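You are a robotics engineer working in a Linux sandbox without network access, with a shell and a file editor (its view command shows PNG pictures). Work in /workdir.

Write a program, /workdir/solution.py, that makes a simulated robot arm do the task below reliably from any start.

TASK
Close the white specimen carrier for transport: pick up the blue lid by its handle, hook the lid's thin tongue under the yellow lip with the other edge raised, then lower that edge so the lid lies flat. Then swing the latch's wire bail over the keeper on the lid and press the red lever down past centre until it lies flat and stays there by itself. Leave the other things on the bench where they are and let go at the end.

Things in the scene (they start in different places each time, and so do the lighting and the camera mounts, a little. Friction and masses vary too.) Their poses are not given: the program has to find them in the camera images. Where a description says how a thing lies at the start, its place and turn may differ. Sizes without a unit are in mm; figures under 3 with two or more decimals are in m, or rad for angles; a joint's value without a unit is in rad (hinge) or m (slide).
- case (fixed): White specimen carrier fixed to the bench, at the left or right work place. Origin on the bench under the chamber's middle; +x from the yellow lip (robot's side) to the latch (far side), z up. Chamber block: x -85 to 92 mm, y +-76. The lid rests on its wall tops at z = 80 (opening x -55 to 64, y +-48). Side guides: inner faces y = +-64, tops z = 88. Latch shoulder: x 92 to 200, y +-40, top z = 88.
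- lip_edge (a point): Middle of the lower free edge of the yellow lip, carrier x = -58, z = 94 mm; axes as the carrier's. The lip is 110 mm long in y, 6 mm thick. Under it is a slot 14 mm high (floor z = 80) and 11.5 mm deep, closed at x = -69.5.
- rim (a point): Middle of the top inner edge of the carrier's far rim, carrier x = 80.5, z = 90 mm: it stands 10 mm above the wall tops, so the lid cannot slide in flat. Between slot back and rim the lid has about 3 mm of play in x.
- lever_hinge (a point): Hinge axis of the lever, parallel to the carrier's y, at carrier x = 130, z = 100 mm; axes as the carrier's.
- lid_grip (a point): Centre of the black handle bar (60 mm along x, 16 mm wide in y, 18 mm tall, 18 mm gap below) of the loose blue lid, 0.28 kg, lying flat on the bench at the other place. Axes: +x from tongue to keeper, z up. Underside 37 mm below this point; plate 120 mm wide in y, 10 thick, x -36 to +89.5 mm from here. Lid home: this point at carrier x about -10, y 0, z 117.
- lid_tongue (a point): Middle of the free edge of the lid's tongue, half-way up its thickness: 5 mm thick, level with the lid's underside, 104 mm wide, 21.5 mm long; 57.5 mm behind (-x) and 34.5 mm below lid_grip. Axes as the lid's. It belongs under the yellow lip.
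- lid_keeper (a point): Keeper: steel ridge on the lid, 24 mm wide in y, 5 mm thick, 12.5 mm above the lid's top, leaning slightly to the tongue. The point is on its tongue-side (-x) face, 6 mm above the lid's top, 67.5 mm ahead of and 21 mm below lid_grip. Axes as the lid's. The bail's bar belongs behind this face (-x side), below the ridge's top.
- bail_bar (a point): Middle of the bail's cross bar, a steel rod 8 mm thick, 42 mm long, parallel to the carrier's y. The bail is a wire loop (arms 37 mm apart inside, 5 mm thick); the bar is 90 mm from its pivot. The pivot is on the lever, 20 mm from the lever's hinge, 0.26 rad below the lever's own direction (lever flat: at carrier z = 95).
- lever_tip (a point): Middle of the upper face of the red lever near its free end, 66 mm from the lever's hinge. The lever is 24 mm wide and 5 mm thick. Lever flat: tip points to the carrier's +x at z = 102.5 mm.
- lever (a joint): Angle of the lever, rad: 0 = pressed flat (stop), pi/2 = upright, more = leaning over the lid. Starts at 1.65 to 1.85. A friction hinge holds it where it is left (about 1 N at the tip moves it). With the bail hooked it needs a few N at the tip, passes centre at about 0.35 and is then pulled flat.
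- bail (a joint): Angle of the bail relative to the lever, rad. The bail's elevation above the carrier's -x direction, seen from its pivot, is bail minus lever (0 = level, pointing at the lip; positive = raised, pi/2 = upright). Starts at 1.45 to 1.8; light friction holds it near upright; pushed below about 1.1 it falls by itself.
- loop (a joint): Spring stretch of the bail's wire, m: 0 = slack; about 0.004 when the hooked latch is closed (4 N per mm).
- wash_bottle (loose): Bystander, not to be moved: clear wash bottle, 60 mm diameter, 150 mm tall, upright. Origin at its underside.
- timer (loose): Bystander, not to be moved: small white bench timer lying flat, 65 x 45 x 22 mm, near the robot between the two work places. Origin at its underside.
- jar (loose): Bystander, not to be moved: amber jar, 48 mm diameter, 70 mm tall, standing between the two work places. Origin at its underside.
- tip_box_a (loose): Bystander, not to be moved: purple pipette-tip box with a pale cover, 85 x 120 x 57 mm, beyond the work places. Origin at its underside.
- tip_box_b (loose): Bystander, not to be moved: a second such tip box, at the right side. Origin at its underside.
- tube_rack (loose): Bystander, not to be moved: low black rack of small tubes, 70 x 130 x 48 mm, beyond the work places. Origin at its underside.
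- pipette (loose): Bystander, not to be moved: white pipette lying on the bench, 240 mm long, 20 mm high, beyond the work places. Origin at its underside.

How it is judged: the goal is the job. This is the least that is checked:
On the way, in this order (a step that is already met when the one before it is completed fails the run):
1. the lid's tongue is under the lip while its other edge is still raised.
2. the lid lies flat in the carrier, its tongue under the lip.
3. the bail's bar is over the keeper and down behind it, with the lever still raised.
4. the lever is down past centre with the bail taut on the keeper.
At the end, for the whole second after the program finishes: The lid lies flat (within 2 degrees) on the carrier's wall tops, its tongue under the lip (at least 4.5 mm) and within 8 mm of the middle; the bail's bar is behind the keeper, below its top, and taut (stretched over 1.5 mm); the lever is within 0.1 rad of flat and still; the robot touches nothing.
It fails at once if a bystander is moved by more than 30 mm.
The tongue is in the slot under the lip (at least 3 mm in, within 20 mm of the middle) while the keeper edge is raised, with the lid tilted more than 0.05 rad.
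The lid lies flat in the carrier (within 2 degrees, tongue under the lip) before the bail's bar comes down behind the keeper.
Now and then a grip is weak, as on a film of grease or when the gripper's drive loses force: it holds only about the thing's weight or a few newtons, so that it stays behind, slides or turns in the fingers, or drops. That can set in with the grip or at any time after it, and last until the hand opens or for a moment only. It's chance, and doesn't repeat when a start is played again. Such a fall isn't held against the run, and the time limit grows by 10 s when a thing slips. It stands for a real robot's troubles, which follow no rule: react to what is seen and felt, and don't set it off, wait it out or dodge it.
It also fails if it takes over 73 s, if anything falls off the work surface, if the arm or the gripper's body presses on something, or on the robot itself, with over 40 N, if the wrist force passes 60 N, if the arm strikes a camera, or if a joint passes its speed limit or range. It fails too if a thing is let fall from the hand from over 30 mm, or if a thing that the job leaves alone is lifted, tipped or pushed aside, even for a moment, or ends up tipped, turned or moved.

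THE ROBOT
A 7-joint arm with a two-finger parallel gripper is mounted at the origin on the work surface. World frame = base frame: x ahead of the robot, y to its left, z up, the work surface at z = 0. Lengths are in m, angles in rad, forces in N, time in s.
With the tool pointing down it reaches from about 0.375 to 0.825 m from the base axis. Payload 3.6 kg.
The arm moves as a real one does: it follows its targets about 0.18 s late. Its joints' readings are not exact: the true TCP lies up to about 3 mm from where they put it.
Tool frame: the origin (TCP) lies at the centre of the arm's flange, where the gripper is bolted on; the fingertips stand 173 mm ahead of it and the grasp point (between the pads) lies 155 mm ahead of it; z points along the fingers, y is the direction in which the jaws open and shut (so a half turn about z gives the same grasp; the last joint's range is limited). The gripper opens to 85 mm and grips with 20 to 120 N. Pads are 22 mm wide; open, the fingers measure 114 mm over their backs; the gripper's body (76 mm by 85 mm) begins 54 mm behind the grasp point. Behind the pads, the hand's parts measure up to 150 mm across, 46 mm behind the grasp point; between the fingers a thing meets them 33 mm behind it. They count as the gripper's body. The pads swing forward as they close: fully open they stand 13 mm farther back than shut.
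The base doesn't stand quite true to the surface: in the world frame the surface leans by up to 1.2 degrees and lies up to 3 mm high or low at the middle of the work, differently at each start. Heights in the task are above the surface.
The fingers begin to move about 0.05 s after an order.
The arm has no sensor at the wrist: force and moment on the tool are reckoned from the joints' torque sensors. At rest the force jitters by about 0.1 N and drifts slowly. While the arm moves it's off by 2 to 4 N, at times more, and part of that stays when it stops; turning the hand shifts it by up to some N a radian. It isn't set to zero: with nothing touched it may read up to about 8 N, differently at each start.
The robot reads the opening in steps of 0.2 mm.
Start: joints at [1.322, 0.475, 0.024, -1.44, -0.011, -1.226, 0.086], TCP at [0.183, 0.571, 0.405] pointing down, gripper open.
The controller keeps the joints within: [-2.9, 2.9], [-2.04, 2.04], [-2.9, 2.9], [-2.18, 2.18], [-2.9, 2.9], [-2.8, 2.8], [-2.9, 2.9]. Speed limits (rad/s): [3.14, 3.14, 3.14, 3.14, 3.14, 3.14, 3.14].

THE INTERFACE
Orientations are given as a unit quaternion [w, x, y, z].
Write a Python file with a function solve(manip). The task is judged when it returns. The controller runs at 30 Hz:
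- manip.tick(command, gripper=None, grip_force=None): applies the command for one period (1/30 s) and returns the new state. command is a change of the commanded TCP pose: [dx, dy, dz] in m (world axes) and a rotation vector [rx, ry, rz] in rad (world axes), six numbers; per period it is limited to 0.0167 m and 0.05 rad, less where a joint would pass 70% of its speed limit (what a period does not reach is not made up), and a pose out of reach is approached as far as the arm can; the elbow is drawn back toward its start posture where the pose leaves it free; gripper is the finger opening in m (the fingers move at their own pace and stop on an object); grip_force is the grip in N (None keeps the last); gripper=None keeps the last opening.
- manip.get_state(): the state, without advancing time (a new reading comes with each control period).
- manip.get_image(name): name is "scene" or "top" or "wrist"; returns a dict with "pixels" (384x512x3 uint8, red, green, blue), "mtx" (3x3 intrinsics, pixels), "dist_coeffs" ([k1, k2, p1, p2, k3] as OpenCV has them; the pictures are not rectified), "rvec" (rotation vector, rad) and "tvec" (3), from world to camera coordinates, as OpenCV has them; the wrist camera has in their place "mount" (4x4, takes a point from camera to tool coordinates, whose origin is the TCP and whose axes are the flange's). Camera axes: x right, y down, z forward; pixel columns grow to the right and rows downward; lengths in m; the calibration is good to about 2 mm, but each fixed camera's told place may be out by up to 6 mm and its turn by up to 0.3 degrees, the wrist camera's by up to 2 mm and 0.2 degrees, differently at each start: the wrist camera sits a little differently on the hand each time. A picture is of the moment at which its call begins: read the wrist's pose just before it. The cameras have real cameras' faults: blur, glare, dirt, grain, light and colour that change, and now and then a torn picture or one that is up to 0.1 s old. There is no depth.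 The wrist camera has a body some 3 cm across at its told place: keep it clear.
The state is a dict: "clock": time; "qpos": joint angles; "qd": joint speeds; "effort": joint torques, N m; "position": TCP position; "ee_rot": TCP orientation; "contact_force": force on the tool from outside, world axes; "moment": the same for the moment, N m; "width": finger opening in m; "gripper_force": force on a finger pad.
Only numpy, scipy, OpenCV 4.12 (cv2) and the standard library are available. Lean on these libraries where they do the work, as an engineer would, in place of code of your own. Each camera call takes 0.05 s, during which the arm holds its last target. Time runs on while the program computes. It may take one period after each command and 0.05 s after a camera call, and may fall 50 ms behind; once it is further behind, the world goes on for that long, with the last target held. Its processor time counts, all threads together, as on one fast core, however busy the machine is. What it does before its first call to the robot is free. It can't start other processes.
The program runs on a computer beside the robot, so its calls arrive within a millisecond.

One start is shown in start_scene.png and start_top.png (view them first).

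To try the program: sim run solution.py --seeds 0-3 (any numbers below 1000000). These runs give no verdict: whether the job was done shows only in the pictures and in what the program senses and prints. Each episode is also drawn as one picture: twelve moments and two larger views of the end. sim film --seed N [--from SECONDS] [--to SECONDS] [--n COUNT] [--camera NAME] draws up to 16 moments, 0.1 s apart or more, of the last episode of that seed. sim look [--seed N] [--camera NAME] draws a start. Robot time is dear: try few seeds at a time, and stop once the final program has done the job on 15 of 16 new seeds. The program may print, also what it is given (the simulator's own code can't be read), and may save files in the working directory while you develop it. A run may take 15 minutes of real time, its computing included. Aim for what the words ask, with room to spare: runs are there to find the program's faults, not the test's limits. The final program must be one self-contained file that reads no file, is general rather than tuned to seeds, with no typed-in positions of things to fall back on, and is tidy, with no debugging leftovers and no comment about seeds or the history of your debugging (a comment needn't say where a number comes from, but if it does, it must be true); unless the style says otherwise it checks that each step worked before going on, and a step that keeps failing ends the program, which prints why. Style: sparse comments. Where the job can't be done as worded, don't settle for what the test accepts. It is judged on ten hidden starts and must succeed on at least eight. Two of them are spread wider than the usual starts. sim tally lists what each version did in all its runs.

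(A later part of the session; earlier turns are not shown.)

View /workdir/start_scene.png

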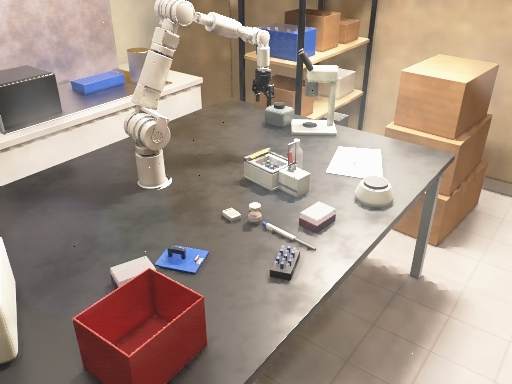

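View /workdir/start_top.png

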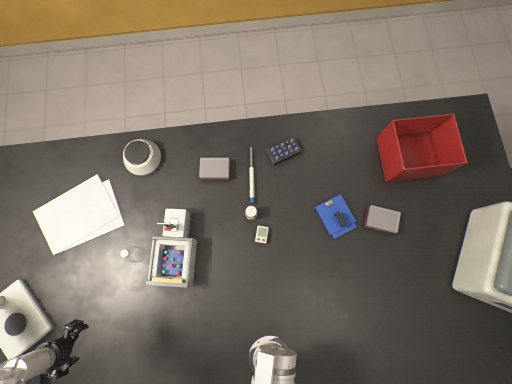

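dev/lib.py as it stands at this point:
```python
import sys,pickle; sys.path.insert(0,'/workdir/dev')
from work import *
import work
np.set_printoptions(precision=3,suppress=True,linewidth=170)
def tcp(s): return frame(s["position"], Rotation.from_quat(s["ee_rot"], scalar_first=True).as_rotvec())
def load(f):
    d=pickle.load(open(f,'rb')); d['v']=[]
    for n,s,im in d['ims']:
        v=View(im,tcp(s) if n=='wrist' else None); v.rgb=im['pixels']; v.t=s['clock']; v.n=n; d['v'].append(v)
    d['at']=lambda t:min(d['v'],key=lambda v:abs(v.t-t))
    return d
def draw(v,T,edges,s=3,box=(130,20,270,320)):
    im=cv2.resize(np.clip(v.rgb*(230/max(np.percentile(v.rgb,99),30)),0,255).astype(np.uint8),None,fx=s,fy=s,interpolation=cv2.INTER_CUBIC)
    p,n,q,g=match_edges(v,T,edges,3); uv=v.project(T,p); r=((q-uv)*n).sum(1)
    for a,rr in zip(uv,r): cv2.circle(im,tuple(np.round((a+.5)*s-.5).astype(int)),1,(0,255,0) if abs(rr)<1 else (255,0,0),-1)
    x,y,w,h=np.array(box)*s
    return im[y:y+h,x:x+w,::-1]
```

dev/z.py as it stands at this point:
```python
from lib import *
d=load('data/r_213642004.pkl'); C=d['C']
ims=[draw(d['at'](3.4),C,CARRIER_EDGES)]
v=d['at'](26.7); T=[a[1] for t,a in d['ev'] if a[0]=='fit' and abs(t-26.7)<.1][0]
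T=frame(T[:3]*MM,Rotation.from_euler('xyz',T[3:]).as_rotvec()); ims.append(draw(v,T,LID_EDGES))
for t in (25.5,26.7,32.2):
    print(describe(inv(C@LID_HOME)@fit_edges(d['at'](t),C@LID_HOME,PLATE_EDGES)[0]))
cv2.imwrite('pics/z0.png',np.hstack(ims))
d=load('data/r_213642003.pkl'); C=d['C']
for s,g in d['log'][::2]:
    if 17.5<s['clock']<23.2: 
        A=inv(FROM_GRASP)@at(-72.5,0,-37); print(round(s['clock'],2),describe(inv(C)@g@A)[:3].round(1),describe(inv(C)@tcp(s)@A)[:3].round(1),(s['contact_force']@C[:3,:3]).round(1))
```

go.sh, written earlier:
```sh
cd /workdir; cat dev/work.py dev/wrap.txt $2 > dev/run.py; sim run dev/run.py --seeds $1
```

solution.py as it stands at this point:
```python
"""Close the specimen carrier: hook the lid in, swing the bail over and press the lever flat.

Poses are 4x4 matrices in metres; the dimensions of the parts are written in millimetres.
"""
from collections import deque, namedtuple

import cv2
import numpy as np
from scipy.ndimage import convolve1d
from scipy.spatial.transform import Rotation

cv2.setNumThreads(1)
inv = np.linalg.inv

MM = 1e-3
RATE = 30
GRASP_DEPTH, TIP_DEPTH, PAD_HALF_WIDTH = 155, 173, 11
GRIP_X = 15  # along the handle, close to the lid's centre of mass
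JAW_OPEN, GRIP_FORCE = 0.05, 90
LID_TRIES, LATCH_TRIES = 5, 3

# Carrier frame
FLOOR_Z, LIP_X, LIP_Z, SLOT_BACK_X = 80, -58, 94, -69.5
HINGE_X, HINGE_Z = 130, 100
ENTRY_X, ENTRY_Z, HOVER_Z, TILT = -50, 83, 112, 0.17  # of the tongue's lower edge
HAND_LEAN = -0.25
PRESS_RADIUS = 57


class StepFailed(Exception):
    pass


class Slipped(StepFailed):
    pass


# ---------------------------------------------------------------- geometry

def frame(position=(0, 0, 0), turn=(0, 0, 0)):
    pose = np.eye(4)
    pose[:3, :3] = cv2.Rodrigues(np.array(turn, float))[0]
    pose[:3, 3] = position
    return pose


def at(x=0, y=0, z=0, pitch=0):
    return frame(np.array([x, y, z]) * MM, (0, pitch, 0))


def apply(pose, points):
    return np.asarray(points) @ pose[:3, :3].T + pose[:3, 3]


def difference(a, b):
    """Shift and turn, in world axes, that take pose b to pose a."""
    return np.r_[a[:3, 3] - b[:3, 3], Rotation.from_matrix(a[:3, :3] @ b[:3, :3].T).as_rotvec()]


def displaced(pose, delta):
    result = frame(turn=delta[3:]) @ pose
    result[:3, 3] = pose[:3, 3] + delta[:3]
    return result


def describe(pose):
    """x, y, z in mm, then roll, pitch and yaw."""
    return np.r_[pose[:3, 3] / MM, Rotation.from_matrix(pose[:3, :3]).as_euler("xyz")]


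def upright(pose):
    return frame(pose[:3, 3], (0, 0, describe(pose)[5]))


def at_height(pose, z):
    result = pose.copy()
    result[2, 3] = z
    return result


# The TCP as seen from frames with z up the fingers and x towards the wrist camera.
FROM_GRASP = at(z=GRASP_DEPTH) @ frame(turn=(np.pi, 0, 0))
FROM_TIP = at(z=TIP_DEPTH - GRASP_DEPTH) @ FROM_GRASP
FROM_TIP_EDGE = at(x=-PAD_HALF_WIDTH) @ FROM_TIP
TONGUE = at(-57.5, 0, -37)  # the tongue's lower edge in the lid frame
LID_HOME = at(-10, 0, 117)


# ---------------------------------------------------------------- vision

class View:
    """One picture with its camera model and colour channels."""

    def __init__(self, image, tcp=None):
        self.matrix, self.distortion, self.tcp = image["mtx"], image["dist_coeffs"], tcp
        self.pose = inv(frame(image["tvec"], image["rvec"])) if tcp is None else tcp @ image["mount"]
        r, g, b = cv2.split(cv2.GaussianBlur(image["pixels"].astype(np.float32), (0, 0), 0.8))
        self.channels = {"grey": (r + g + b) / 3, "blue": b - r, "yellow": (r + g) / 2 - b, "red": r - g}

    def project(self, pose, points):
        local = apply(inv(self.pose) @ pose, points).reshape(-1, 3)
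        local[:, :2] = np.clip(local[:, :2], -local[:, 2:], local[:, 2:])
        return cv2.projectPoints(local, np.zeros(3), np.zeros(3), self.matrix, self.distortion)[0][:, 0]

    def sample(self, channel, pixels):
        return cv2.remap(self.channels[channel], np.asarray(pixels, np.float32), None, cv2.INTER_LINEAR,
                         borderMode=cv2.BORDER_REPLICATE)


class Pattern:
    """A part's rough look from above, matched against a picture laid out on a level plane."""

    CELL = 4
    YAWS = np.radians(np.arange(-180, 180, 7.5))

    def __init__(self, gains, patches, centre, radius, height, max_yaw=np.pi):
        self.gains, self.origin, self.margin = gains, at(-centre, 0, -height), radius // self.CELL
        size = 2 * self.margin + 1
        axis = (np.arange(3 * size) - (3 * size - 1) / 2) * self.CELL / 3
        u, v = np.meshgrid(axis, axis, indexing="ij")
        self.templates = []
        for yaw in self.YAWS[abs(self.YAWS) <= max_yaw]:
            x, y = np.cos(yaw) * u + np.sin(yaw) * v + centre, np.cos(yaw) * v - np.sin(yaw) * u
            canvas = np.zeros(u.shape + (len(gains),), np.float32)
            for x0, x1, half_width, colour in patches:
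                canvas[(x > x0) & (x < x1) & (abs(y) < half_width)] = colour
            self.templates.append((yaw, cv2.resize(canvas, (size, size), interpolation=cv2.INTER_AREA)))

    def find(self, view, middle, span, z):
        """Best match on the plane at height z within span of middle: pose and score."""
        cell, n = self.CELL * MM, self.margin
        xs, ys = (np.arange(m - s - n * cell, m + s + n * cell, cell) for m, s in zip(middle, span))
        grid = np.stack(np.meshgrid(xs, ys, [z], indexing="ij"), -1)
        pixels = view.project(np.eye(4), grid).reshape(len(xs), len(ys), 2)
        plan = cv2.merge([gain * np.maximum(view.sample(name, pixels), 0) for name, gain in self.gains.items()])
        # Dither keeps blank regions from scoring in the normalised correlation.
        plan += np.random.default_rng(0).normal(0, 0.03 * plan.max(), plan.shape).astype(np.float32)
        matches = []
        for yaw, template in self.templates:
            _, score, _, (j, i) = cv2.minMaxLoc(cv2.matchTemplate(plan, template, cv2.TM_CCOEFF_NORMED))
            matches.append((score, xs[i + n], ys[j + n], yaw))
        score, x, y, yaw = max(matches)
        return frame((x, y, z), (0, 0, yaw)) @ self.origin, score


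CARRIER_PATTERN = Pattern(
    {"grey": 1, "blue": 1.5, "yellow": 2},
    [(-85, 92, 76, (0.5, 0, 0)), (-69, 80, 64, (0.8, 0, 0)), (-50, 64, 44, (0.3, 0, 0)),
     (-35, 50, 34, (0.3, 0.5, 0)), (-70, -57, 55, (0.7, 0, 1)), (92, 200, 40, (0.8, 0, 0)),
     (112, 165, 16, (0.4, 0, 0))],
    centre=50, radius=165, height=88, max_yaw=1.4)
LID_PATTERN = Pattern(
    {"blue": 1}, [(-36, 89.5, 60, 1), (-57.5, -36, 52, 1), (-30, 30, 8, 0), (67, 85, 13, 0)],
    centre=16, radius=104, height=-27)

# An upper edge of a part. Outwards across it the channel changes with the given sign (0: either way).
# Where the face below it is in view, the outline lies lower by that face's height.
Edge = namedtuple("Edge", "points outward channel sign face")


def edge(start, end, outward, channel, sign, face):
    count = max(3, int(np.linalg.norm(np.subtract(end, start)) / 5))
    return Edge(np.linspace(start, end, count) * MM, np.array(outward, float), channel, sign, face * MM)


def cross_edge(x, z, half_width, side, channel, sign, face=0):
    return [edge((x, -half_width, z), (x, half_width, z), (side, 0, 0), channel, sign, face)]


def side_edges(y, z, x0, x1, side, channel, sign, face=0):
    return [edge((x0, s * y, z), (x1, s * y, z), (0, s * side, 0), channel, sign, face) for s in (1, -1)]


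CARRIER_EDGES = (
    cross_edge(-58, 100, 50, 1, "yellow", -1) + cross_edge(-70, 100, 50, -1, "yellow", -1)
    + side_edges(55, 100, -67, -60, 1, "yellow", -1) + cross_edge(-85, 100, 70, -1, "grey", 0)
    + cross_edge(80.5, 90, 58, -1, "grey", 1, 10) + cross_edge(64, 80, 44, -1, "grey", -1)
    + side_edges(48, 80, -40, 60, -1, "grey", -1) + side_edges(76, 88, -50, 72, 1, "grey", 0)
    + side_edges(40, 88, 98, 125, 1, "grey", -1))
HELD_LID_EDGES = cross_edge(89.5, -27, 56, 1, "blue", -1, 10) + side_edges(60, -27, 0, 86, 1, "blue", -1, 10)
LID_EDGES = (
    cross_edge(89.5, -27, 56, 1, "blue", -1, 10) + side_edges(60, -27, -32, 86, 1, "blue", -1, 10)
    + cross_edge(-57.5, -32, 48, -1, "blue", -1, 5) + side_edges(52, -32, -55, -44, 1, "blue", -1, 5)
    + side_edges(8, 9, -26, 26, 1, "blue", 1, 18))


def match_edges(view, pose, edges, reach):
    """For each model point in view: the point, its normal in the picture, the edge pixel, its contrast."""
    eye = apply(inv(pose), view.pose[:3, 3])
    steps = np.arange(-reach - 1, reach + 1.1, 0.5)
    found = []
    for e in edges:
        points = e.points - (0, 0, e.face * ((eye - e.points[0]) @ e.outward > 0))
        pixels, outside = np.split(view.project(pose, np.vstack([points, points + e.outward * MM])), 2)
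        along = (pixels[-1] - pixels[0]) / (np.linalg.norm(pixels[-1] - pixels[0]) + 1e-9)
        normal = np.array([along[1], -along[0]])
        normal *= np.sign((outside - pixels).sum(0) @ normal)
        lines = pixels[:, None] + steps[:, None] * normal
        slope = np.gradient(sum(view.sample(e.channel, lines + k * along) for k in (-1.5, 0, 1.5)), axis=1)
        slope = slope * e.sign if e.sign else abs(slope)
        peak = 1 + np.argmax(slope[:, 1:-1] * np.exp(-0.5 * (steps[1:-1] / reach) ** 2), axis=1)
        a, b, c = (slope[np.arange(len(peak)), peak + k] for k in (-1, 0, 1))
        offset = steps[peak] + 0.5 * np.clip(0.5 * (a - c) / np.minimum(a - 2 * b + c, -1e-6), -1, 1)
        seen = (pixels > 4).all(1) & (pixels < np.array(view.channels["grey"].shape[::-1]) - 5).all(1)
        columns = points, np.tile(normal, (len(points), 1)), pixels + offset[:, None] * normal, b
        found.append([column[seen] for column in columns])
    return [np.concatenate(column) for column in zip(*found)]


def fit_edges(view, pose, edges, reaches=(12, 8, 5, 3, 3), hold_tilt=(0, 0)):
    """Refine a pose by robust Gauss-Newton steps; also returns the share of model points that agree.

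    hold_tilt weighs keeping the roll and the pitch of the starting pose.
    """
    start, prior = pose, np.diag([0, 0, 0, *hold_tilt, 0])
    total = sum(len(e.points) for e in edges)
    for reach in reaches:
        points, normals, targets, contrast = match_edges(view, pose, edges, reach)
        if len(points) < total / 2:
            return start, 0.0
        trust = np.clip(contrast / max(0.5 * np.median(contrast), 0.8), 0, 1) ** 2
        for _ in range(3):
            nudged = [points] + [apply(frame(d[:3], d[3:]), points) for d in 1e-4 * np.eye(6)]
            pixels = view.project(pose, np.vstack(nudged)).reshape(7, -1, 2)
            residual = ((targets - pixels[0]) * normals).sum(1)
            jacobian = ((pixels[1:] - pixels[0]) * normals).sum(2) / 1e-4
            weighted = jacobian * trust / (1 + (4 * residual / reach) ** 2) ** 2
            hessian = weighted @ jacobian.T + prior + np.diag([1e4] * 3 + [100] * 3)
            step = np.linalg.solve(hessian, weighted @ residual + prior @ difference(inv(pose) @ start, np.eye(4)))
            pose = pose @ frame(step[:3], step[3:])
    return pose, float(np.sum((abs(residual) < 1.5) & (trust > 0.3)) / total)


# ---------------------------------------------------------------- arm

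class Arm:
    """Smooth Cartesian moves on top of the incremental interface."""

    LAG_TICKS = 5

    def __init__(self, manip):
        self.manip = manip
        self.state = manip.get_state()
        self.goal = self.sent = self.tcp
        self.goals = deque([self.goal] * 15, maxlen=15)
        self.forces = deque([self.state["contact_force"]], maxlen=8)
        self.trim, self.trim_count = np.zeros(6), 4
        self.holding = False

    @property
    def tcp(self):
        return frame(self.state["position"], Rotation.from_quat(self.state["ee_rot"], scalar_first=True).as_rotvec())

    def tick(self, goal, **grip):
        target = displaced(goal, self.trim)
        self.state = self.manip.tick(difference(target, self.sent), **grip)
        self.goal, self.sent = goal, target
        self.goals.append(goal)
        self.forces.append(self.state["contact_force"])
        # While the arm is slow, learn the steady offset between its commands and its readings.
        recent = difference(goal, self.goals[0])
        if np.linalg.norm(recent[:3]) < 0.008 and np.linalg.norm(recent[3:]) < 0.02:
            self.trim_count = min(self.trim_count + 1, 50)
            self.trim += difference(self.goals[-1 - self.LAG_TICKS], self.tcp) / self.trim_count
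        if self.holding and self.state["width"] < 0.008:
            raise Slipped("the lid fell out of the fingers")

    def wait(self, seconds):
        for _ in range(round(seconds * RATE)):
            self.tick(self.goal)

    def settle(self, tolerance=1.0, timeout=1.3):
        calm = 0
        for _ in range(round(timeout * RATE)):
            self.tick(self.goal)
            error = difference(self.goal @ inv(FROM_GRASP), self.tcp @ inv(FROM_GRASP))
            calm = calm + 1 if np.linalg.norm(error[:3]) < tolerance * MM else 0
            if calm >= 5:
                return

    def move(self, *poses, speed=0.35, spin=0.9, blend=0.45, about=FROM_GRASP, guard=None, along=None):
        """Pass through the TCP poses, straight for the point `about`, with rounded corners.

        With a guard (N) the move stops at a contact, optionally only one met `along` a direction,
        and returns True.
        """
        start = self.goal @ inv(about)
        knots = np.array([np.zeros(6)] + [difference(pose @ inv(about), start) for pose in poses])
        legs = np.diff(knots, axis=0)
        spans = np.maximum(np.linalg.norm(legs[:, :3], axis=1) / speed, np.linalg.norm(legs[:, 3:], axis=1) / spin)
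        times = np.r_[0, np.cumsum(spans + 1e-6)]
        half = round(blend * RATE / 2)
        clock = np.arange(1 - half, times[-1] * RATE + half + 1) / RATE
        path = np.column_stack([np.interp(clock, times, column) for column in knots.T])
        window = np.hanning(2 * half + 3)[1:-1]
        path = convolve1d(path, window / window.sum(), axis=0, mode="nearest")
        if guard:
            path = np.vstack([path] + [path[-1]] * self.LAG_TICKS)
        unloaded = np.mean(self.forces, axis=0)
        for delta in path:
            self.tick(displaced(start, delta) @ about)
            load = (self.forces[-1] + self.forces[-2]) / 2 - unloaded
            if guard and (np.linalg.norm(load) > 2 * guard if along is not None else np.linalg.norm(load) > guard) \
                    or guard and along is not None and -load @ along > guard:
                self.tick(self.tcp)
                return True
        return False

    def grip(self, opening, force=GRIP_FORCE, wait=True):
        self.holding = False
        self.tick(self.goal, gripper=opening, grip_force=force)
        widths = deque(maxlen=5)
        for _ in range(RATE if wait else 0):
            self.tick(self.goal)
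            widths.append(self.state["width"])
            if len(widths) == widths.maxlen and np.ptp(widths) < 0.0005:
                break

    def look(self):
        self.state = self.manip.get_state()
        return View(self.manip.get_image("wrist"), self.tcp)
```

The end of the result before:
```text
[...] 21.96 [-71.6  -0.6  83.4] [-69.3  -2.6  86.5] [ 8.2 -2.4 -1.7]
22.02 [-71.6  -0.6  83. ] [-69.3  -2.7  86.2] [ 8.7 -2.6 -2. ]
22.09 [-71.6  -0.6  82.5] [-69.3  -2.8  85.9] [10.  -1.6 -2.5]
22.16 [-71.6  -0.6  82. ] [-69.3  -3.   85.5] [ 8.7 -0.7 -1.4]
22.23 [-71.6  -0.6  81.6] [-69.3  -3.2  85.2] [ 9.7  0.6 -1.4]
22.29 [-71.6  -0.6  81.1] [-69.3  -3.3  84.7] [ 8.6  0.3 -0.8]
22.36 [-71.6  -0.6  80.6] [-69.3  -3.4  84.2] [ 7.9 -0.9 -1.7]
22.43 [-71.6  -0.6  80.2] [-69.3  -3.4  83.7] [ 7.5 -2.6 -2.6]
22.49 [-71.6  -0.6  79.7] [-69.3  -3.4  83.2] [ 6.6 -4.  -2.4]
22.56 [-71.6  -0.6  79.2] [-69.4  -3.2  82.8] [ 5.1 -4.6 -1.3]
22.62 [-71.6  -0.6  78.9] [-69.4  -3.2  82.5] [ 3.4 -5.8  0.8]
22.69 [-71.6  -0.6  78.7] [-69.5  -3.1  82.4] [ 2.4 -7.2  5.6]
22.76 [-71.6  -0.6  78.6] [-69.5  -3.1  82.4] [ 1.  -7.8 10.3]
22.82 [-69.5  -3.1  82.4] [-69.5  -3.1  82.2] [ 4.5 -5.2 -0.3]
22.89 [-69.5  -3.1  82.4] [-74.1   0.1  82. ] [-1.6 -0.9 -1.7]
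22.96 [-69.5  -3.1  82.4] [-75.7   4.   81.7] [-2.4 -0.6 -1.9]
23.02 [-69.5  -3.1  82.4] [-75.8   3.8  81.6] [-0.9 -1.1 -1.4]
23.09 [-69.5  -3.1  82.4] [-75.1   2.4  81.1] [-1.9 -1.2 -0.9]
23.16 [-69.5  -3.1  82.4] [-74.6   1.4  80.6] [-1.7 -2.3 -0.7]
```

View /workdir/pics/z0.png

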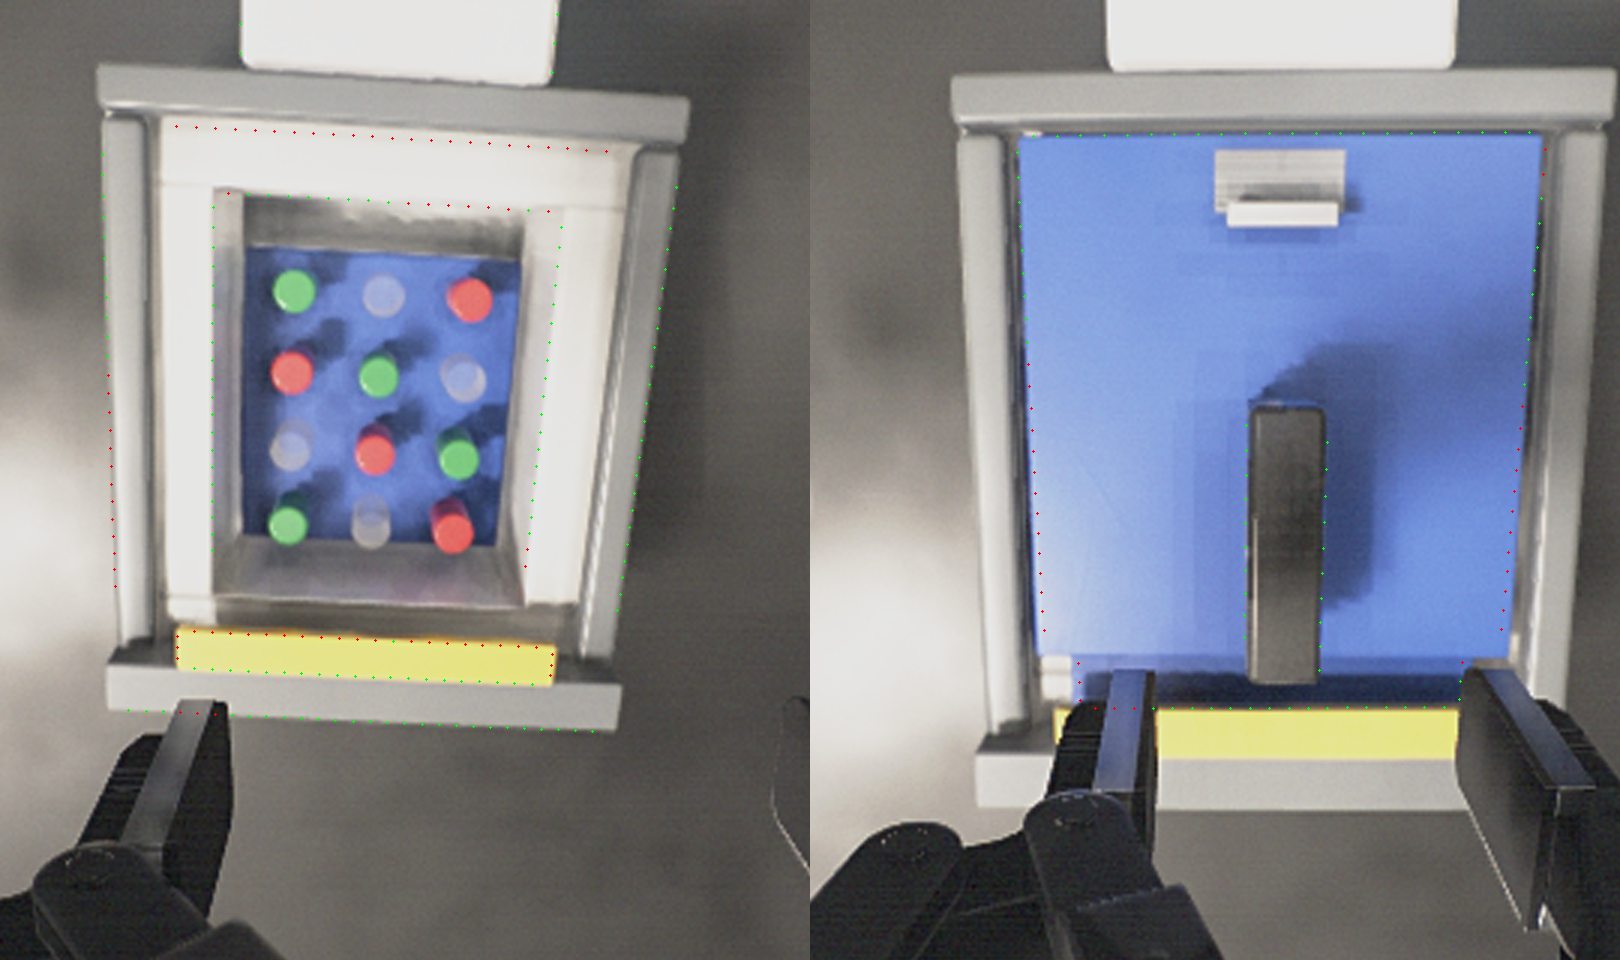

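```bash
cd /workdir; cat > dev/z.py <<'E'
from lib import *
import glob
work.DBG=lambda *a:None
def regamma(v,g):
    p=255*(v.rgb.astype(np.float32)/255)**g; p*=np.percentile(v.rgb,90)/np.percentile(p,90)
    r,gg,b=cv2.split(cv2.GaussianBlur(p,(0,0),.8)); v.channels={"grey": (r + gg + b) / 3, "blue": b - r, "yellow": (r + gg) / 2 - b, "red": r - gg}
def resid(v,T,E):
    o=[]
    for e in E:
        p,n,q,g=match_edges(v,T,[e],3); o.append(np.median(((q-v.project(T,p))*n).sum(1)) if len(p) else np.nan)
    return np.array(o).round(1)
print('lipF lipB lipL lipR back rim open openL openR outL outR shL shR')
for f in ['data/r_213642004.pkl','data/r_213642082.pkl','data/r_213642003.pkl','data/r_213545682.pkl']:
    d=load(f); C=d['C']; w=[v for v in d['v'] if v.n=='wrist']
    ts=[t for t,a in d['ev'] if a[0]=='slide'][0]; td=[t for t,a in d['ev'] if a[0]=='down']
    st=lambda t:tcp(min(d['log'],key=lambda l:abs(l[0]['clock']-t))[0])
    for g in (1,1.6,2.2):
        v=w[0]; regamma(v,g); T,q=fit_edges(v,C,CARRIER_EDGES,hold_tilt=(1e4,1e4))
        h=d['at'](ts+.3); regamma(h,g); L,ql=fit_edges(h,h.tcp@inv(FROM_GRASP)@at(-15),HELD_LID_EDGES,hold_tilt=(1e7,0)); G=inv(h.tcp)@L
        print(g,describe(T),round(q,2),resid(v,T,CARRIER_EDGES),'\n     G',describe(FROM_GRASP@G),'touch',describe(inv(T)@st(ts)@G@TONGUE)[:3],describe(inv(T)@st(td[0])@G@TONGUE)[2] if td else '')
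    print()
E
python3 dev/z.py
```

```text
lipF lipB lipL lipR back rim open openL openR outL outR shL shR
1 [398.725 264.482   4.575   0.008   0.016  -0.192] 0.75 [ 0.2  1.7  0.3  1.   0.5 -0.2  2.1  0.4  0.2 -1.7 -0.4 -0.1 -0.1] 
     G [-15.733   0.343  -1.754   0.     -0.012  -0.003] touch [-68.183  -0.98   80.414] 
1.6 [398.576 264.827   4.564   0.013   0.016  -0.191] 0.78 [ 0.   1.5  0.3  0.6  0.2 -0.5  2.   0.4  0.2 -1.9 -0.6 -0.3 -0.1] 
     G [-15.724   0.303  -1.829   0.     -0.012  -0.003] touch [-67.982  -0.955  80.405] 
2.2 [397.926 264.961   2.647   0.012   0.005  -0.192] 0.76 [ 0.4  1.1  0.2  1.4  0.1 -2.6  0.5 -0.  -0.3 -1.5 -0.2 -0.3  0. ] 
     G [-15.726   0.269  -1.92    0.     -0.011  -0.003] touch [-66.451  -1.089  83.009] 

1 [ 525.251 -146.887    0.948    0.007    0.014    0.184] 0.95 [ 0.1  0.7 -0.2  0.1  0.  -0.1 -0.  -0.2 -0.3 -0.8 -0.8 -0.8 -0.5] 
     G [-15.214   2.14   -1.277   0.     -0.019  -0.005] touch [-69.309   1.259  82.641] 79.3399176347965
1.6 [ 525.782 -146.693    1.416    0.006    0.005    0.185] 0.94 [-0.1  0.4 -0.5  0.  -0.2  0.  -0.1 -0.2 -0.3 -1.2 -1.1 -1.3 -0.6] 
     G [-15.31    2.139  -1.446   0.     -0.019  -0.006] touch [-69.217   1.259  82.554] 79.25027279938186
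2.2 [ 526.004 -146.745    1.614    0.005    0.002    0.185] 0.9 [-0.2  0.3 -0.7 -0.  -0.3  0.1 -0.1 -0.4 -0.2 -1.4 -1.5 -1.4 -0.9] 
     G [-15.435   2.163  -1.62    0.     -0.019  -0.006] touch [-69.281   1.335  82.405] 79.11718477544674

1 [537.907 257.585   1.665   0.016   0.01   -0.16 ] 0.94 [ 0.2  0.9 -0.4  0.1  0.1 -0.2  0.1 -0.1 -0.1 -0.9 -0.7 -0.5  0.2] 
     G [-15.628   0.317  -0.983   0.     -0.019  -0.005] touch [-68.234  -2.212  83.241] 80.01468232265091
1.6 [538.253 257.442   1.941   0.015   0.005  -0.16 ] 0.93 [ 0.   0.8 -0.4  0.  -0.  -0.1  0.  -0.1 -0.1 -1.  -1.  -0.9  0.1] 
     G [-15.674   0.263  -1.18    0.     -0.02   -0.004] touch [-68.161  -2.299  83.055] 79.83407029414916
2.2 [538.506 257.395   2.17    0.014   0.002  -0.16 ] 0.89 [-0.1  0.7 -0.5 -0.  -0.1 -0.1 -0.  -0.2 -0.1 -1.1 -1.2 -1.  -0.8] 
     G [-15.733   0.269  -1.414   0.     -0.021  -0.004] touch [-68.078  -2.338  82.764] 79.54556411218681

1 [ 453.025 -215.388   -7.847    0.01    -0.021    0.034] 0.77 [ 1.5  0.4 -0.   0.5 -0.3  3.9  1.5 -0.6 -0.3 -0.  -0.1 -0.   0.3] 
     G [-13.99    0.755  -1.315   0.     -0.016  -0.004] touch [-68.52   -0.562  84.323] 82.76108364357765
1.6 [ 453.389 -215.16    -6.096    0.011   -0.002    0.033] 0.86 [ 0.3  1.2 -1.  -0.2  0.1  4.  -0.4 -0.4 -0.2 -0.8 -0.8 -0.2  0.3] 
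     G [-14.159   0.72   -1.515   0.     -0.019  -0.002] touch [-70.444  -0.92   80.924] 79.3695398406706
2.2 [ 453.431 -215.188   -6.407    0.012   -0.006    0.034] 0.85 [ 0.1  1.1 -0.7 -0.3  0.1  4.  -0.9 -0.8 -0.2 -0.6 -1.  -0.2  0.3] 
     G [-14.228   0.702  -1.694   0.     -0.02   -0.002] touch [-70.182  -0.805  81.27 ] 79.71928555571623
```

```bash
cd /workdir; cat > dev/z.py <<'E'
from lib import *
work.DBG=lambda *a:None
def resid(v,T,E):
    o=[]
    for e in E:
        p,n,q,g=match_edges(v,T,[e],3); o.append(np.median(((q-v.project(T,p))*n).sum(1)) if len(p) else np.nan)
    return np.array(o).round(1)
def ce(x,z,y0,y1,side,ch,sg,face=0): return [edge((x,s*y0,z),(x,s*y1,z),(side,0,0),ch,sg,face) for s in (1,-1)]
E=(cross_edge(-58, 100, 50, 1, "yellow", -1) + cross_edge(-70.5, 100, 50, -1, "yellow", -1)
    + side_edges(55, 100, -67, -60, 1, "yellow", -1) + cross_edge(-85, 100, 70, -1, "grey", 0)
    + cross_edge(64, 80, 44, -1, "grey", -1) + side_edges(48, 80, -40, 60, -1, "grey", -1) + side_edges(75.5, 88, -50, 72, 1, "grey", 0)
    + side_edges(39.5, 88, 98, 125, 1, "grey", -1)+ce(92,90,46,72,1,"grey",0)+side_edges(76,100,-83,-73,1,"grey",0)+cross_edge(92,90,34,1,"grey",1)+cross_edge(80.5, 90, 58, -1, "grey", 1))
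print('lipF lipB lipL lipR back open openL openR outL outR shL shR rimoL rimoR bkL bkR rimsh rim')
for f in ['data/r_213642004.pkl','data/r_213642082.pkl','data/r_213642003.pkl','data/r_213545682.pkl']:
    d=load(f); C=d['C']; w=[v for v in d['v'] if v.n=='wrist']
    ts=[t for t,a in d['ev'] if a[0]=='slide'][0]; td=[t for t,a in d['ev'] if a[0]=='down']; tse=[t for t,a in d['ev'] if a[0]=='seat'][1]
    st=lambda t:tcp(min(d['log'],key=lambda l:abs(l[0]['clock']-t))[0])
    S,_=fit_edges(d['at'](tse-.1),C@LID_HOME,PLATE_EDGES,hold_tilt=(1e5,0))
    for EE,wt in ((E,1e4),(E,1e5),(E[:-1],1e5)):
        v=w[0]; T,q=fit_edges(v,upright(C),EE,hold_tilt=(wt,wt))
        h=d['at'](ts+.3); L,ql=fit_edges(h,h.tcp@inv(FROM_GRASP)@at(-15),HELD_LID_EDGES,hold_tilt=(1e7,0)); G=inv(h.tcp)@L
        print(describe(T),round(q,2),resid(v,T,E),'\n     touch',describe(inv(T)@st(ts)@G@TONGUE)[:3],describe(inv(T)@st(td[0])@G@TONGUE)[2] if td else '', 'seat',apply(inv(T)@S,np.array([[89.5,0,-27],[-36,0,-27]])*MM)[:,[0,2]].ravel()/MM)
    print()
E
python3 dev/z.py
```

```text
lipF lipB lipL lipR back open openL openR outL outR shL shR rimoL rimoR bkL bkR rimsh rim
[398.881 264.136   4.688   0.007   0.002  -0.188] 0.86 [ 1.2  0.5  0.9  0.8  0.   1.2  0.2  0.5 -1.1 -0.2  0.1  0.5 -0.1  0.2  0.   0.1  1.4  0. ] 
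     touch [-67.309  -0.55   81.213]  seat [ 78.27   90.456 -47.207  92.708]
[398.934 263.725   4.662   0.001   0.001  -0.189] 0.85 [ 1.1  0.5  0.8  0.9  0.   1.2  0.3  0.5 -1.1 -0.2 -0.1  0.5  0.   0.2  0.   0.3  1.4  0. ] 
     touch [-67.312  -0.644  81.339]  seat [ 78.281  90.361 -47.192  92.813]
[398.927 263.706   4.688   0.001   0.001  -0.188] 0.84 [ 1.1  0.5  0.9  0.9  0.   1.3  0.2  0.5 -1.1 -0.2 -0.2  0.5  0.   0.1  0.   0.2  1.4  0. ] 
     touch [-67.314  -0.586  81.309]  seat [ 78.279  90.34  -47.194  92.784]

[ 525.596 -147.212    0.551    0.002    0.006    0.185] 0.91 [ 0.2  0.2  0.   0.2  0.  -0.4 -0.3 -0.3 -0.1 -0.2 -0.4  0.2 -0.5 -0.3  0.1  0.2  1.2  1.5] 
     touch [-68.922   1.377  83.596] 80.27007656679166 seat [ 80.222  89.338 -45.272  90.563]
[ 525.888 -147.287    0.516    0.       0.001    0.186] 0.91 [ 0.3  0.1  0.1  0.4  0.1 -0.5 -0.3 -0.3 -0.1 -0.2 -0.5  0.2 -0.3 -0.3  0.2  0.2  1.3  1.4] 
     touch [-68.814   1.391  83.946] 80.60807970323488 seat [ 80.353  89.006 -45.134  90.801]
[ 526.074 -147.214    0.888    0.       0.001    0.186] 0.96 [ 0.2  0.2  0.   0.2  0.1 -0.1 -0.2 -0.1 -0.3 -0.3 -0.6  0.2 -0.7 -0.7  0.1  0.2  1.   1.7] 
     touch [-69.039   1.371  83.549] 80.21190108049014 seat [ 80.126  88.661 -45.361  90.413]

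[538.196 257.068   1.395   0.01   -0.     -0.16 ] 0.94 [ 0.5  0.3 -0.2  0.5 -0.  -0.5 -0.2 -0.1 -0.1 -0.2 -0.3  0.8 -0.4  0.3 -0.1  0.2  1.4  0.4] 
     touch [-67.701  -2.211  84.222] 81.00616509875213 seat [ 78.197  89.446 -47.302  89.837]
[538.096 256.496   1.349   0.002  -0.     -0.159] 0.94 [ 0.3  0.3 -0.3  0.6 -0.1 -0.5 -0.2 -0.1 -0.1 -0.2 -0.5  1.  -0.2  0.1  0.   0.2  1.3  0.4] 
     touch [-67.725  -2.259  84.223] 81.00366237412149 seat [ 78.17   89.497 -47.327  89.849]
[538.316 256.455   1.67    0.002   0.     -0.16 ] 0.95 [ 0.2  0.4 -0.4  0.5 -0.  -0.1 -0.1 -0.  -0.2 -0.3 -0.4  0.9 -0.7 -0.3 -0.1  0.1  0.9  0.7] 
     touch [-67.992  -2.296  83.865] 80.64508151696303 seat [ 77.9    89.218 -47.598  89.502]

[ 453.61  -215.72    -5.947    0.004   -0.009    0.036] 0.82 [ 0.9  0.4 -0.6 -0.1 -0.  -0.6 -0.2 -0.  -0.1 -0.  -0.   1.4 -0.3 -0.5 -0.6 -0.3  2.5  2.2] 
     touch [-70.118  -0.536  81.593] 80.03298626390848 seat [ 77.842  90.752 -47.65   89.376]
[ 453.194 -215.979   -5.925    0.001   -0.001    0.038] 0.82 [ 0.6  0.5 -0.8 -0.1 -0.  -0.4 -0.2 -0.  -0.1  0.  -0.1  1.5 -0.4 -0.9 -0.7 -0.5  2.4  2. ] 
     touch [-70.311  -0.529  81.034] 79.47477223734367 seat [ 77.576  91.318 -47.902  88.988]
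[ 453.189 -215.979   -5.937    0.001   -0.001    0.038] 0.91 [ 0.6  0.5 -0.9 -0.1 -0.  -0.4 -0.2 -0.  -0.1  0.  -0.1  1.5 -0.4 -0.8 -0.7 -0.5  2.5  2. ] 
     touch [-70.305  -0.528  81.046] 79.48693403003583 seat [ 77.582  91.328 -47.896  89.   ]
```

```bash
cd /workdir; python3 - <<'E'
s=open('dev/work.py').read()
def between(a,b,new):
    global s
    i=s.index(a); j=s.index(b,i); s=s[:i]+new+s[j:]
def rep(a,b):
    global s
    assert s.count(a)==1,(a,s.count(a)); s=s.replace(a,b)
between('def cross_edge(','def match_edges','''def cross_edge(x, z, half_width, side, channel, sign, face=0):
    return [edge((x, -half_width, z), (x, half_width, z), (side, 0, 0), channel, sign, face)]


def corner_edges(x, z, y0, y1, side, channel, sign):
    return [edge((x, s * y0, z), (x, s * y1, z), (side, 0, 0), channel, sign, 0) for s in (1, -1)]


def side_edges(y, z, x0, x1, side, channel, sign, face=0):
    return [edge((x0, s * y, z), (x1, s * y, z), (0, s * side, 0), channel, sign, face) for s in (1, -1)]


# The inner edges of the rim and the guides are left out, as shadows displace them.
CARRIER_EDGES = (
    cross_edge(-58, 100, 50, 1, "yellow", -1) + cross_edge(-70.5, 100, 50, -1, "yellow", -1)
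    + side_edges(55, 100, -67, -60, 1, "yellow", -1)
    + cross_edge(-85, 100, 70, -1, "grey", 0) + side_edges(76, 100, -83, -73, 1, "grey", 0)
    + cross_edge(64, 80, 44, -1, "grey", -1) + side_edges(48, 80, -40, 60, -1, "grey", -1)
    + side_edges(75.5, 88, -50, 72, 1, "grey", 0) + corner_edges(92, 90, 46, 72, 1, "grey", 0)
    + cross_edge(93, 90, 34, 1, "grey", 1) + side_edges(39.5, 88, 98, 125, 1, "grey", -1))
HELD_LID_EDGES = cross_edge(89.5, -27, 56, 1, "blue", -1, 10) + side_edges(60, -27, 0, 86, 1, "blue", -1, 10)
SEATED_LID_EDGES = cross_edge(89.5, -27, 56, 1, "blue", -1) + side_edges(60, -27, -32, 86, 1, "blue", -1)
# The tongue's tip is left out, as the lip may hide it.
LID_EDGES = (
    cross_edge(89.5, -27, 56, 1, "blue", -1, 10) + side_edges(60, -27, -32, 86, 1, "blue", -1, 10)
    + corner_edges(-36, -27, 54, 58, -1, "blue", -1) + side_edges(52, -32, -48, -42, 1, "blue", -1, 5)
    + side_edges(8, 9, -26, 26, 1, "blue", 1, 18) + cross_edge(-30, 9, 5, -1, "blue", 1))


''')
rep('PLATE_EDGES, hold','SEATED_LID_EDGES, hold')
rep('hold_tilt=(1e4, 1e4)','hold_tilt=(2e4, 2e4)')
rep('''        self.holding = False

    @property''','''        self.holding = self.near_contact = False

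    @property''')
rep('''        # While the arm is slow, learn''','''        # While the arm is slow and free, learn''')
rep('''if np.linalg.norm(recent[:3]) < 0.008 and np''','''if not self.near_contact and np.linalg.norm(recent[:3]) < 0.008 and np''')
rep('''        if guard:
            path =''','''        self.near_contact = guard is not None
        if guard:
            path =''')
between('    def is_seated','    def check_hold','''    def is_seated(self, lid):
        """On the rim the plate's far end would stand 10 mm too high, on the lip its near end more."""
        offset = inv(self.carrier @ LID_HOME) @ lid
        x, y, _, roll, _, yaw = describe(offset)
        rise = apply(offset, grid([-36, 89.5], [0], [-27]))[..., 2] / MM + 27
        DBG('seat',describe(offset),rise.ravel())
        return abs(x) < 5 and abs(y) < 7 and abs(rise).max() < 5.5 and abs(roll) < 0.05 and abs(yaw) < 0.08

''')
between('    def check_hold','    def pick','''    def measure_hold(self):
        def fit(view):
            pose, quality = fit_edges(view, view.tcp @ self.held, HELD_LID_EDGES, hold_tilt=(1e7, 0))
            return inv(view.tcp) @ pose, quality

        self.held = self.measure(fit, 0.8, Slipped("the lid is not where it was gripped"))

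    def check_hold(self):
        """Measure the lid in the hand anew; small shifts are taken into account, large ones are a slip."""
        self.measure_hold()
        shift = describe(inv(self.first_held) @ self.held)
        DBG('hold',shift)
        if np.linalg.norm(shift[:3]) > 7 or np.linalg.norm(shift[3:]) > 0.08:
            raise Slipped("the lid has slipped in the fingers")

''')
rep('''        self.first_held = self.held = inv(grasp) @ lid
        self.check_hold()
''','''        self.held = inv(grasp) @ lid
        self.measure_hold()
''')
between('    def hook(self)','    def let_go','''    def feel(self, x, z, direction, speed):
        """Move the tongue of the tilted lid towards x, z until it touches; returns its x and z."""
        t=self.move_tongue(at(x, 0, z, -TILT), speed=speed, blend=0.25, guard=BUMP_FORCE,
                         along=self.carrier[:3, :3] @ direction)
        self.arm.stop()
        self.check_hold()
        DBG('feel',t,self.tongue())
        return self.tongue()[[0, 2]]

    def hook(self):
        """Find the wall tops and the slot's back by touch, then hinge the lid down about its tongue."""
        arm = self.arm
        if self.move_tongue(at(ENTRY_X, 0, FLOOR_Z + 8, -TILT), speed=0.03, blend=0.3, guard=BUMP_FORCE):
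            raise StepFailed("the lid met something on the way down to the slot")
        _, floor = self.feel(ENTRY_X, FLOOR_Z - 4, (0, 0, -1), 0.009)
        if floor > FLOOR_Z + 4:
            raise StepFailed("the lid does not go down between the guides")
        floor = max(floor, FLOOR_Z - 2)
        x = ENTRY_X
        for _ in range(3):
            self.move_tongue(at(x, 0, floor + 3, -TILT), speed=0.02, spin=0.25, blend=0.2)
            arm.settle(0.8, 0.6)
            x, _ = self.feel(SLOT_BACK_X - 5, floor + 3, (-1, 0, 0), 0.014)
            if x > SLOT_BACK_X + 6:
                self.note("the tongue stopped short of the slot's back")
            else:
                x += 0.5
                bumped = self.move_tongue(at(x, 0, floor + 2), speed=0.02, spin=0.14, blend=0.3, guard=BUMP_FORCE)
                DBG('lower',bumped,self.tongue())
                if not bumped:
                    self.move_tongue(at(x, 0, floor - 3), speed=0.008, blend=0.2, guard=BUMP_FORCE,
                                     along=-self.carrier[:3, 2])
                    arm.stop()
                DBG('down',self.tongue())
                if self.in_carrier(arm.tcp @ self.held @ at(89.5, 0, -37))[2] < floor + 5:
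                    return
                self.note("the keeper edge caught on the way down")
            x += 4
        raise StepFailed("the lid does not go in")

''')
rep('''                self.tick(self.tcp)
                return True
        return False
''','''                self.stop()
                return True
        return False

    def stop(self):
        """Take the present pose as the goal, which also eases off any load."""
        self.tick(self.tcp)
''')
rep('self.on_lever(0, 4)','self.on_lever(0, 6)')
rep('if angle < 0.2:','if angle < 0.25:')
rep('ENTRY_X, ENTRY_Z, HOVER_Z, TILT = -50, 83, 112, 0.17','ENTRY_X, HOVER_Z, TILT = -51, 110, 0.17')
open('dev/work.py','w').write(s)
E
bash dev/go.sh 0,4,5,6 || bash dev/go.sh 4-6
```

```text
seed 0: ran (46.98 s, 0.15 s of it while the program computed)
  peaks (forces smoothed over 0.04 s; joint_speed as a share of its limit): {'wrist_N': 10.67, 'joint_speed': 0.38}
  printed:
    /workdir/data/r_213814878.pkl
       6.4 seat [ 257.304 -446.252  -77.811    0.007    0.009    0.376] [-77.47  -78.651]
       11.3 fit [-15.15    3.459 163.974  -3.142   0.      0.   ] 0.6785714285714286
       11.4 fit [-15.154   4.151 161.078  -3.142  -0.      0.   ] 0.6785714285714286
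       11.5 fit [-15.274   3.241 165.215  -3.142   0.001   0.   ] 0.6785714285714286
       11.6 fit [-15.239   3.492 164.153  -3.142  -0.      0.   ] 0.6785714285714286
       11.6 hold [ 0.186 -3.857 -7.7    0.     0.008  0.   ]
     11.5 s  the lid has slipped in the fingers
       14.8 seat [ 258.735 -446.066  -77.323    0.004    0.004    0.375] [-77.164 -77.718]
       19.9 hold [-0.172 -0.093 -0.361  0.    -0.001 -0.   ]
       23.5 hold [-0.572 -0.399 -0.886 -0.    -0.002  0.001]
       26.1 hold [-0.11   0.109 -0.094 -0.     0.018 -0.002]
       26.1 feel True [-50.939   0.428  80.927   0.     -0.152  -0.003]
       29.1 hold [-0.348 -0.107 -0.593 -0.    -0.01  -0.003]
       29.1 feel True [-66.864  -1.007  83.155   0.003  -0.205  -0.006]
       31.1 lower False [-66.225   0.22   83.194   0.     -0.003   0.001]
       31.8 down [-65.809   1.025  81.345   0.001  -0.002   0.004]
       33.8 seat [ 1.137  1.2    1.019 -0.     0.003  0.008] [1.11  0.795]
       38.0 bail 45.25 1.77
       45.7 lever False 186.37821421709822 104.79316737706563 57.5 0.09
     45.6 s  done
seed 4: ran (36.52 s, 0.15 s of it while the program computed)
  peaks (forces smoothed over 0.04 s; joint_speed as a share of its limit): {'wrist_N': 16.38, 'joint_speed': 0.28}
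  printed:
    /workdir/data/r_213814985.pkl
       5.5 seat [  55.274 -296.232  -75.228   -0.011    0.024   -0.091] [-74.369 -77.33 ]
       10.5 hold [-0.224 -0.249 -0.516  0.    -0.001 -0.   ]
       13.0 hold [-0.468 -0.487 -0.636  0.     0.001  0.001]
       15.6 hold [-0.257 -0.821  0.111  0.     0.023  0.002]
       15.6 feel True [-50.958  -0.182  82.423   0.001  -0.15   -0.001]
       18.5 hold [-0.353 -0.402 -0.704 -0.    -0.005  0.001]
       18.5 feel True [-66.97   -0.412  84.242   0.005  -0.206  -0.007]
       20.4 lower False [-66.254  -0.254  84.712  -0.     -0.003  -0.   ]
       21.2 down [-64.821   0.606  81.476   0.001  -0.004   0.   ]
       23.4 seat [ 2.46   0.059  1.061  0.     0.013 -0.   ] [ 1.519 -0.07 ]
       27.6 bail 46.5 1.74
       35.2 lever False 186.0889574519902 106.08264221307145 57.25 0.06
     35.2 s  done
seed 5: ran (52.84 s, 0.17 s of it while the program computed)
  peaks (forces smoothed over 0.04 s; joint_speed as a share of its limit): {'wrist_N': 18.37, 'joint_speed': 0.39}
  printed:
    /workdir/data/r_213814986.pkl
       6.8 seat [-81.606 444.054 -73.524   0.008   0.022  -0.281] [-72.742 -75.444]
       11.7 hold [-0.203 -0.211 -0.41   0.    -0.001  0.   ]
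       15.0 hold [-0.523 -0.468 -0.886  0.    -0.003 -0.001]
       18.1 hold [-0.835 -0.107 -0.919  0.     0.09  -0.001]
     18.1 s  the lid has slipped in the fingers
       21.3 seat [ 9.204  0.109  4.558  0.009 -0.075 -0.003] [ 1.935 11.349]
       27.8 hold [-0.104 -0.196 -0.542 -0.    -0.002  0.001]
       29.3 hold [-0.092 -0.21  -0.53  -0.    -0.002  0.001]
       32.0 hold [ 0.199  0.289  0.013 -0.     0.015 -0.002]
       32.0 feel True [-51.145   0.387  80.337   0.001  -0.153  -0.005]
       35.1 hold [ 0.014 -0.149 -0.53  -0.    -0.011 -0.002]
       35.1 feel True [-68.621  -0.875  82.832  -0.002  -0.207  -0.001]
       37.0 lower False [-68.315  -0.326  82.914  -0.001  -0.002  -0.   ]
       37.8 down [-67.435  -0.14   80.696  -0.     -0.001  -0.001]
       39.8 seat [ 1.112  0.451  0.917 -0.     0.008 -0.002] [1.214 0.181]
       44.1 bail 44.0 1.7999999999999998
       51.5 lever False 186.19044197218037 105.73859437741662 56.25 0.12
     51.5 s  done
seed 6: ran (38.61 s, 0.17 s of it while the program computed)
  peaks (forces smoothed over 0.04 s; joint_speed as a share of its limit): {'wrist_N': 11.84, 'joint_speed': 0.26}
  printed:
    /workdir/data/r_213815010.pkl
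       6.3 seat [  74.787 -442.417  -77.466   -0.003    0.016   -0.085] [-76.895 -78.872]
       11.3 hold [-0.169 -0.138 -0.381  0.    -0.001 -0.001]
       14.5 hold [-0.537 -0.399 -0.839 -0.    -0.006 -0.   ]
       17.2 hold [-0.4   -0.441 -0.412 -0.     0.013 -0.   ]
       17.2 feel True [-50.821   0.021  80.736   0.001  -0.153  -0.002]
       20.2 hold [-0.373 -0.364 -0.829 -0.    -0.012 -0.001]
       20.2 feel True [-67.652  -0.177  83.676   0.005  -0.205  -0.006]
       22.1 lower False [-67.001  -0.236  83.354  -0.     -0.003  -0.   ]
       23.0 down [-65.452   0.481  80.54    0.001  -0.004  -0.   ]
       25.0 seat [1.396 0.19  0.231 0.    0.017 0.   ] [ 0.842 -1.275]
       29.2 bail 47.25 1.68
       37.3 lever False 186.66519307396322 102.32282722145689 56.25 0.06
     37.3 s  done
seed 0 drawn, picture: /workdir/pics/film_12_0.png
seed 4 drawn, picture: /workdir/pics/film_12_4.png
seed 5 drawn, picture: /workdir/pics/film_12_5.png
seed 6 drawn, picture: /workdir/pics/film_12_6.png
4 run
```

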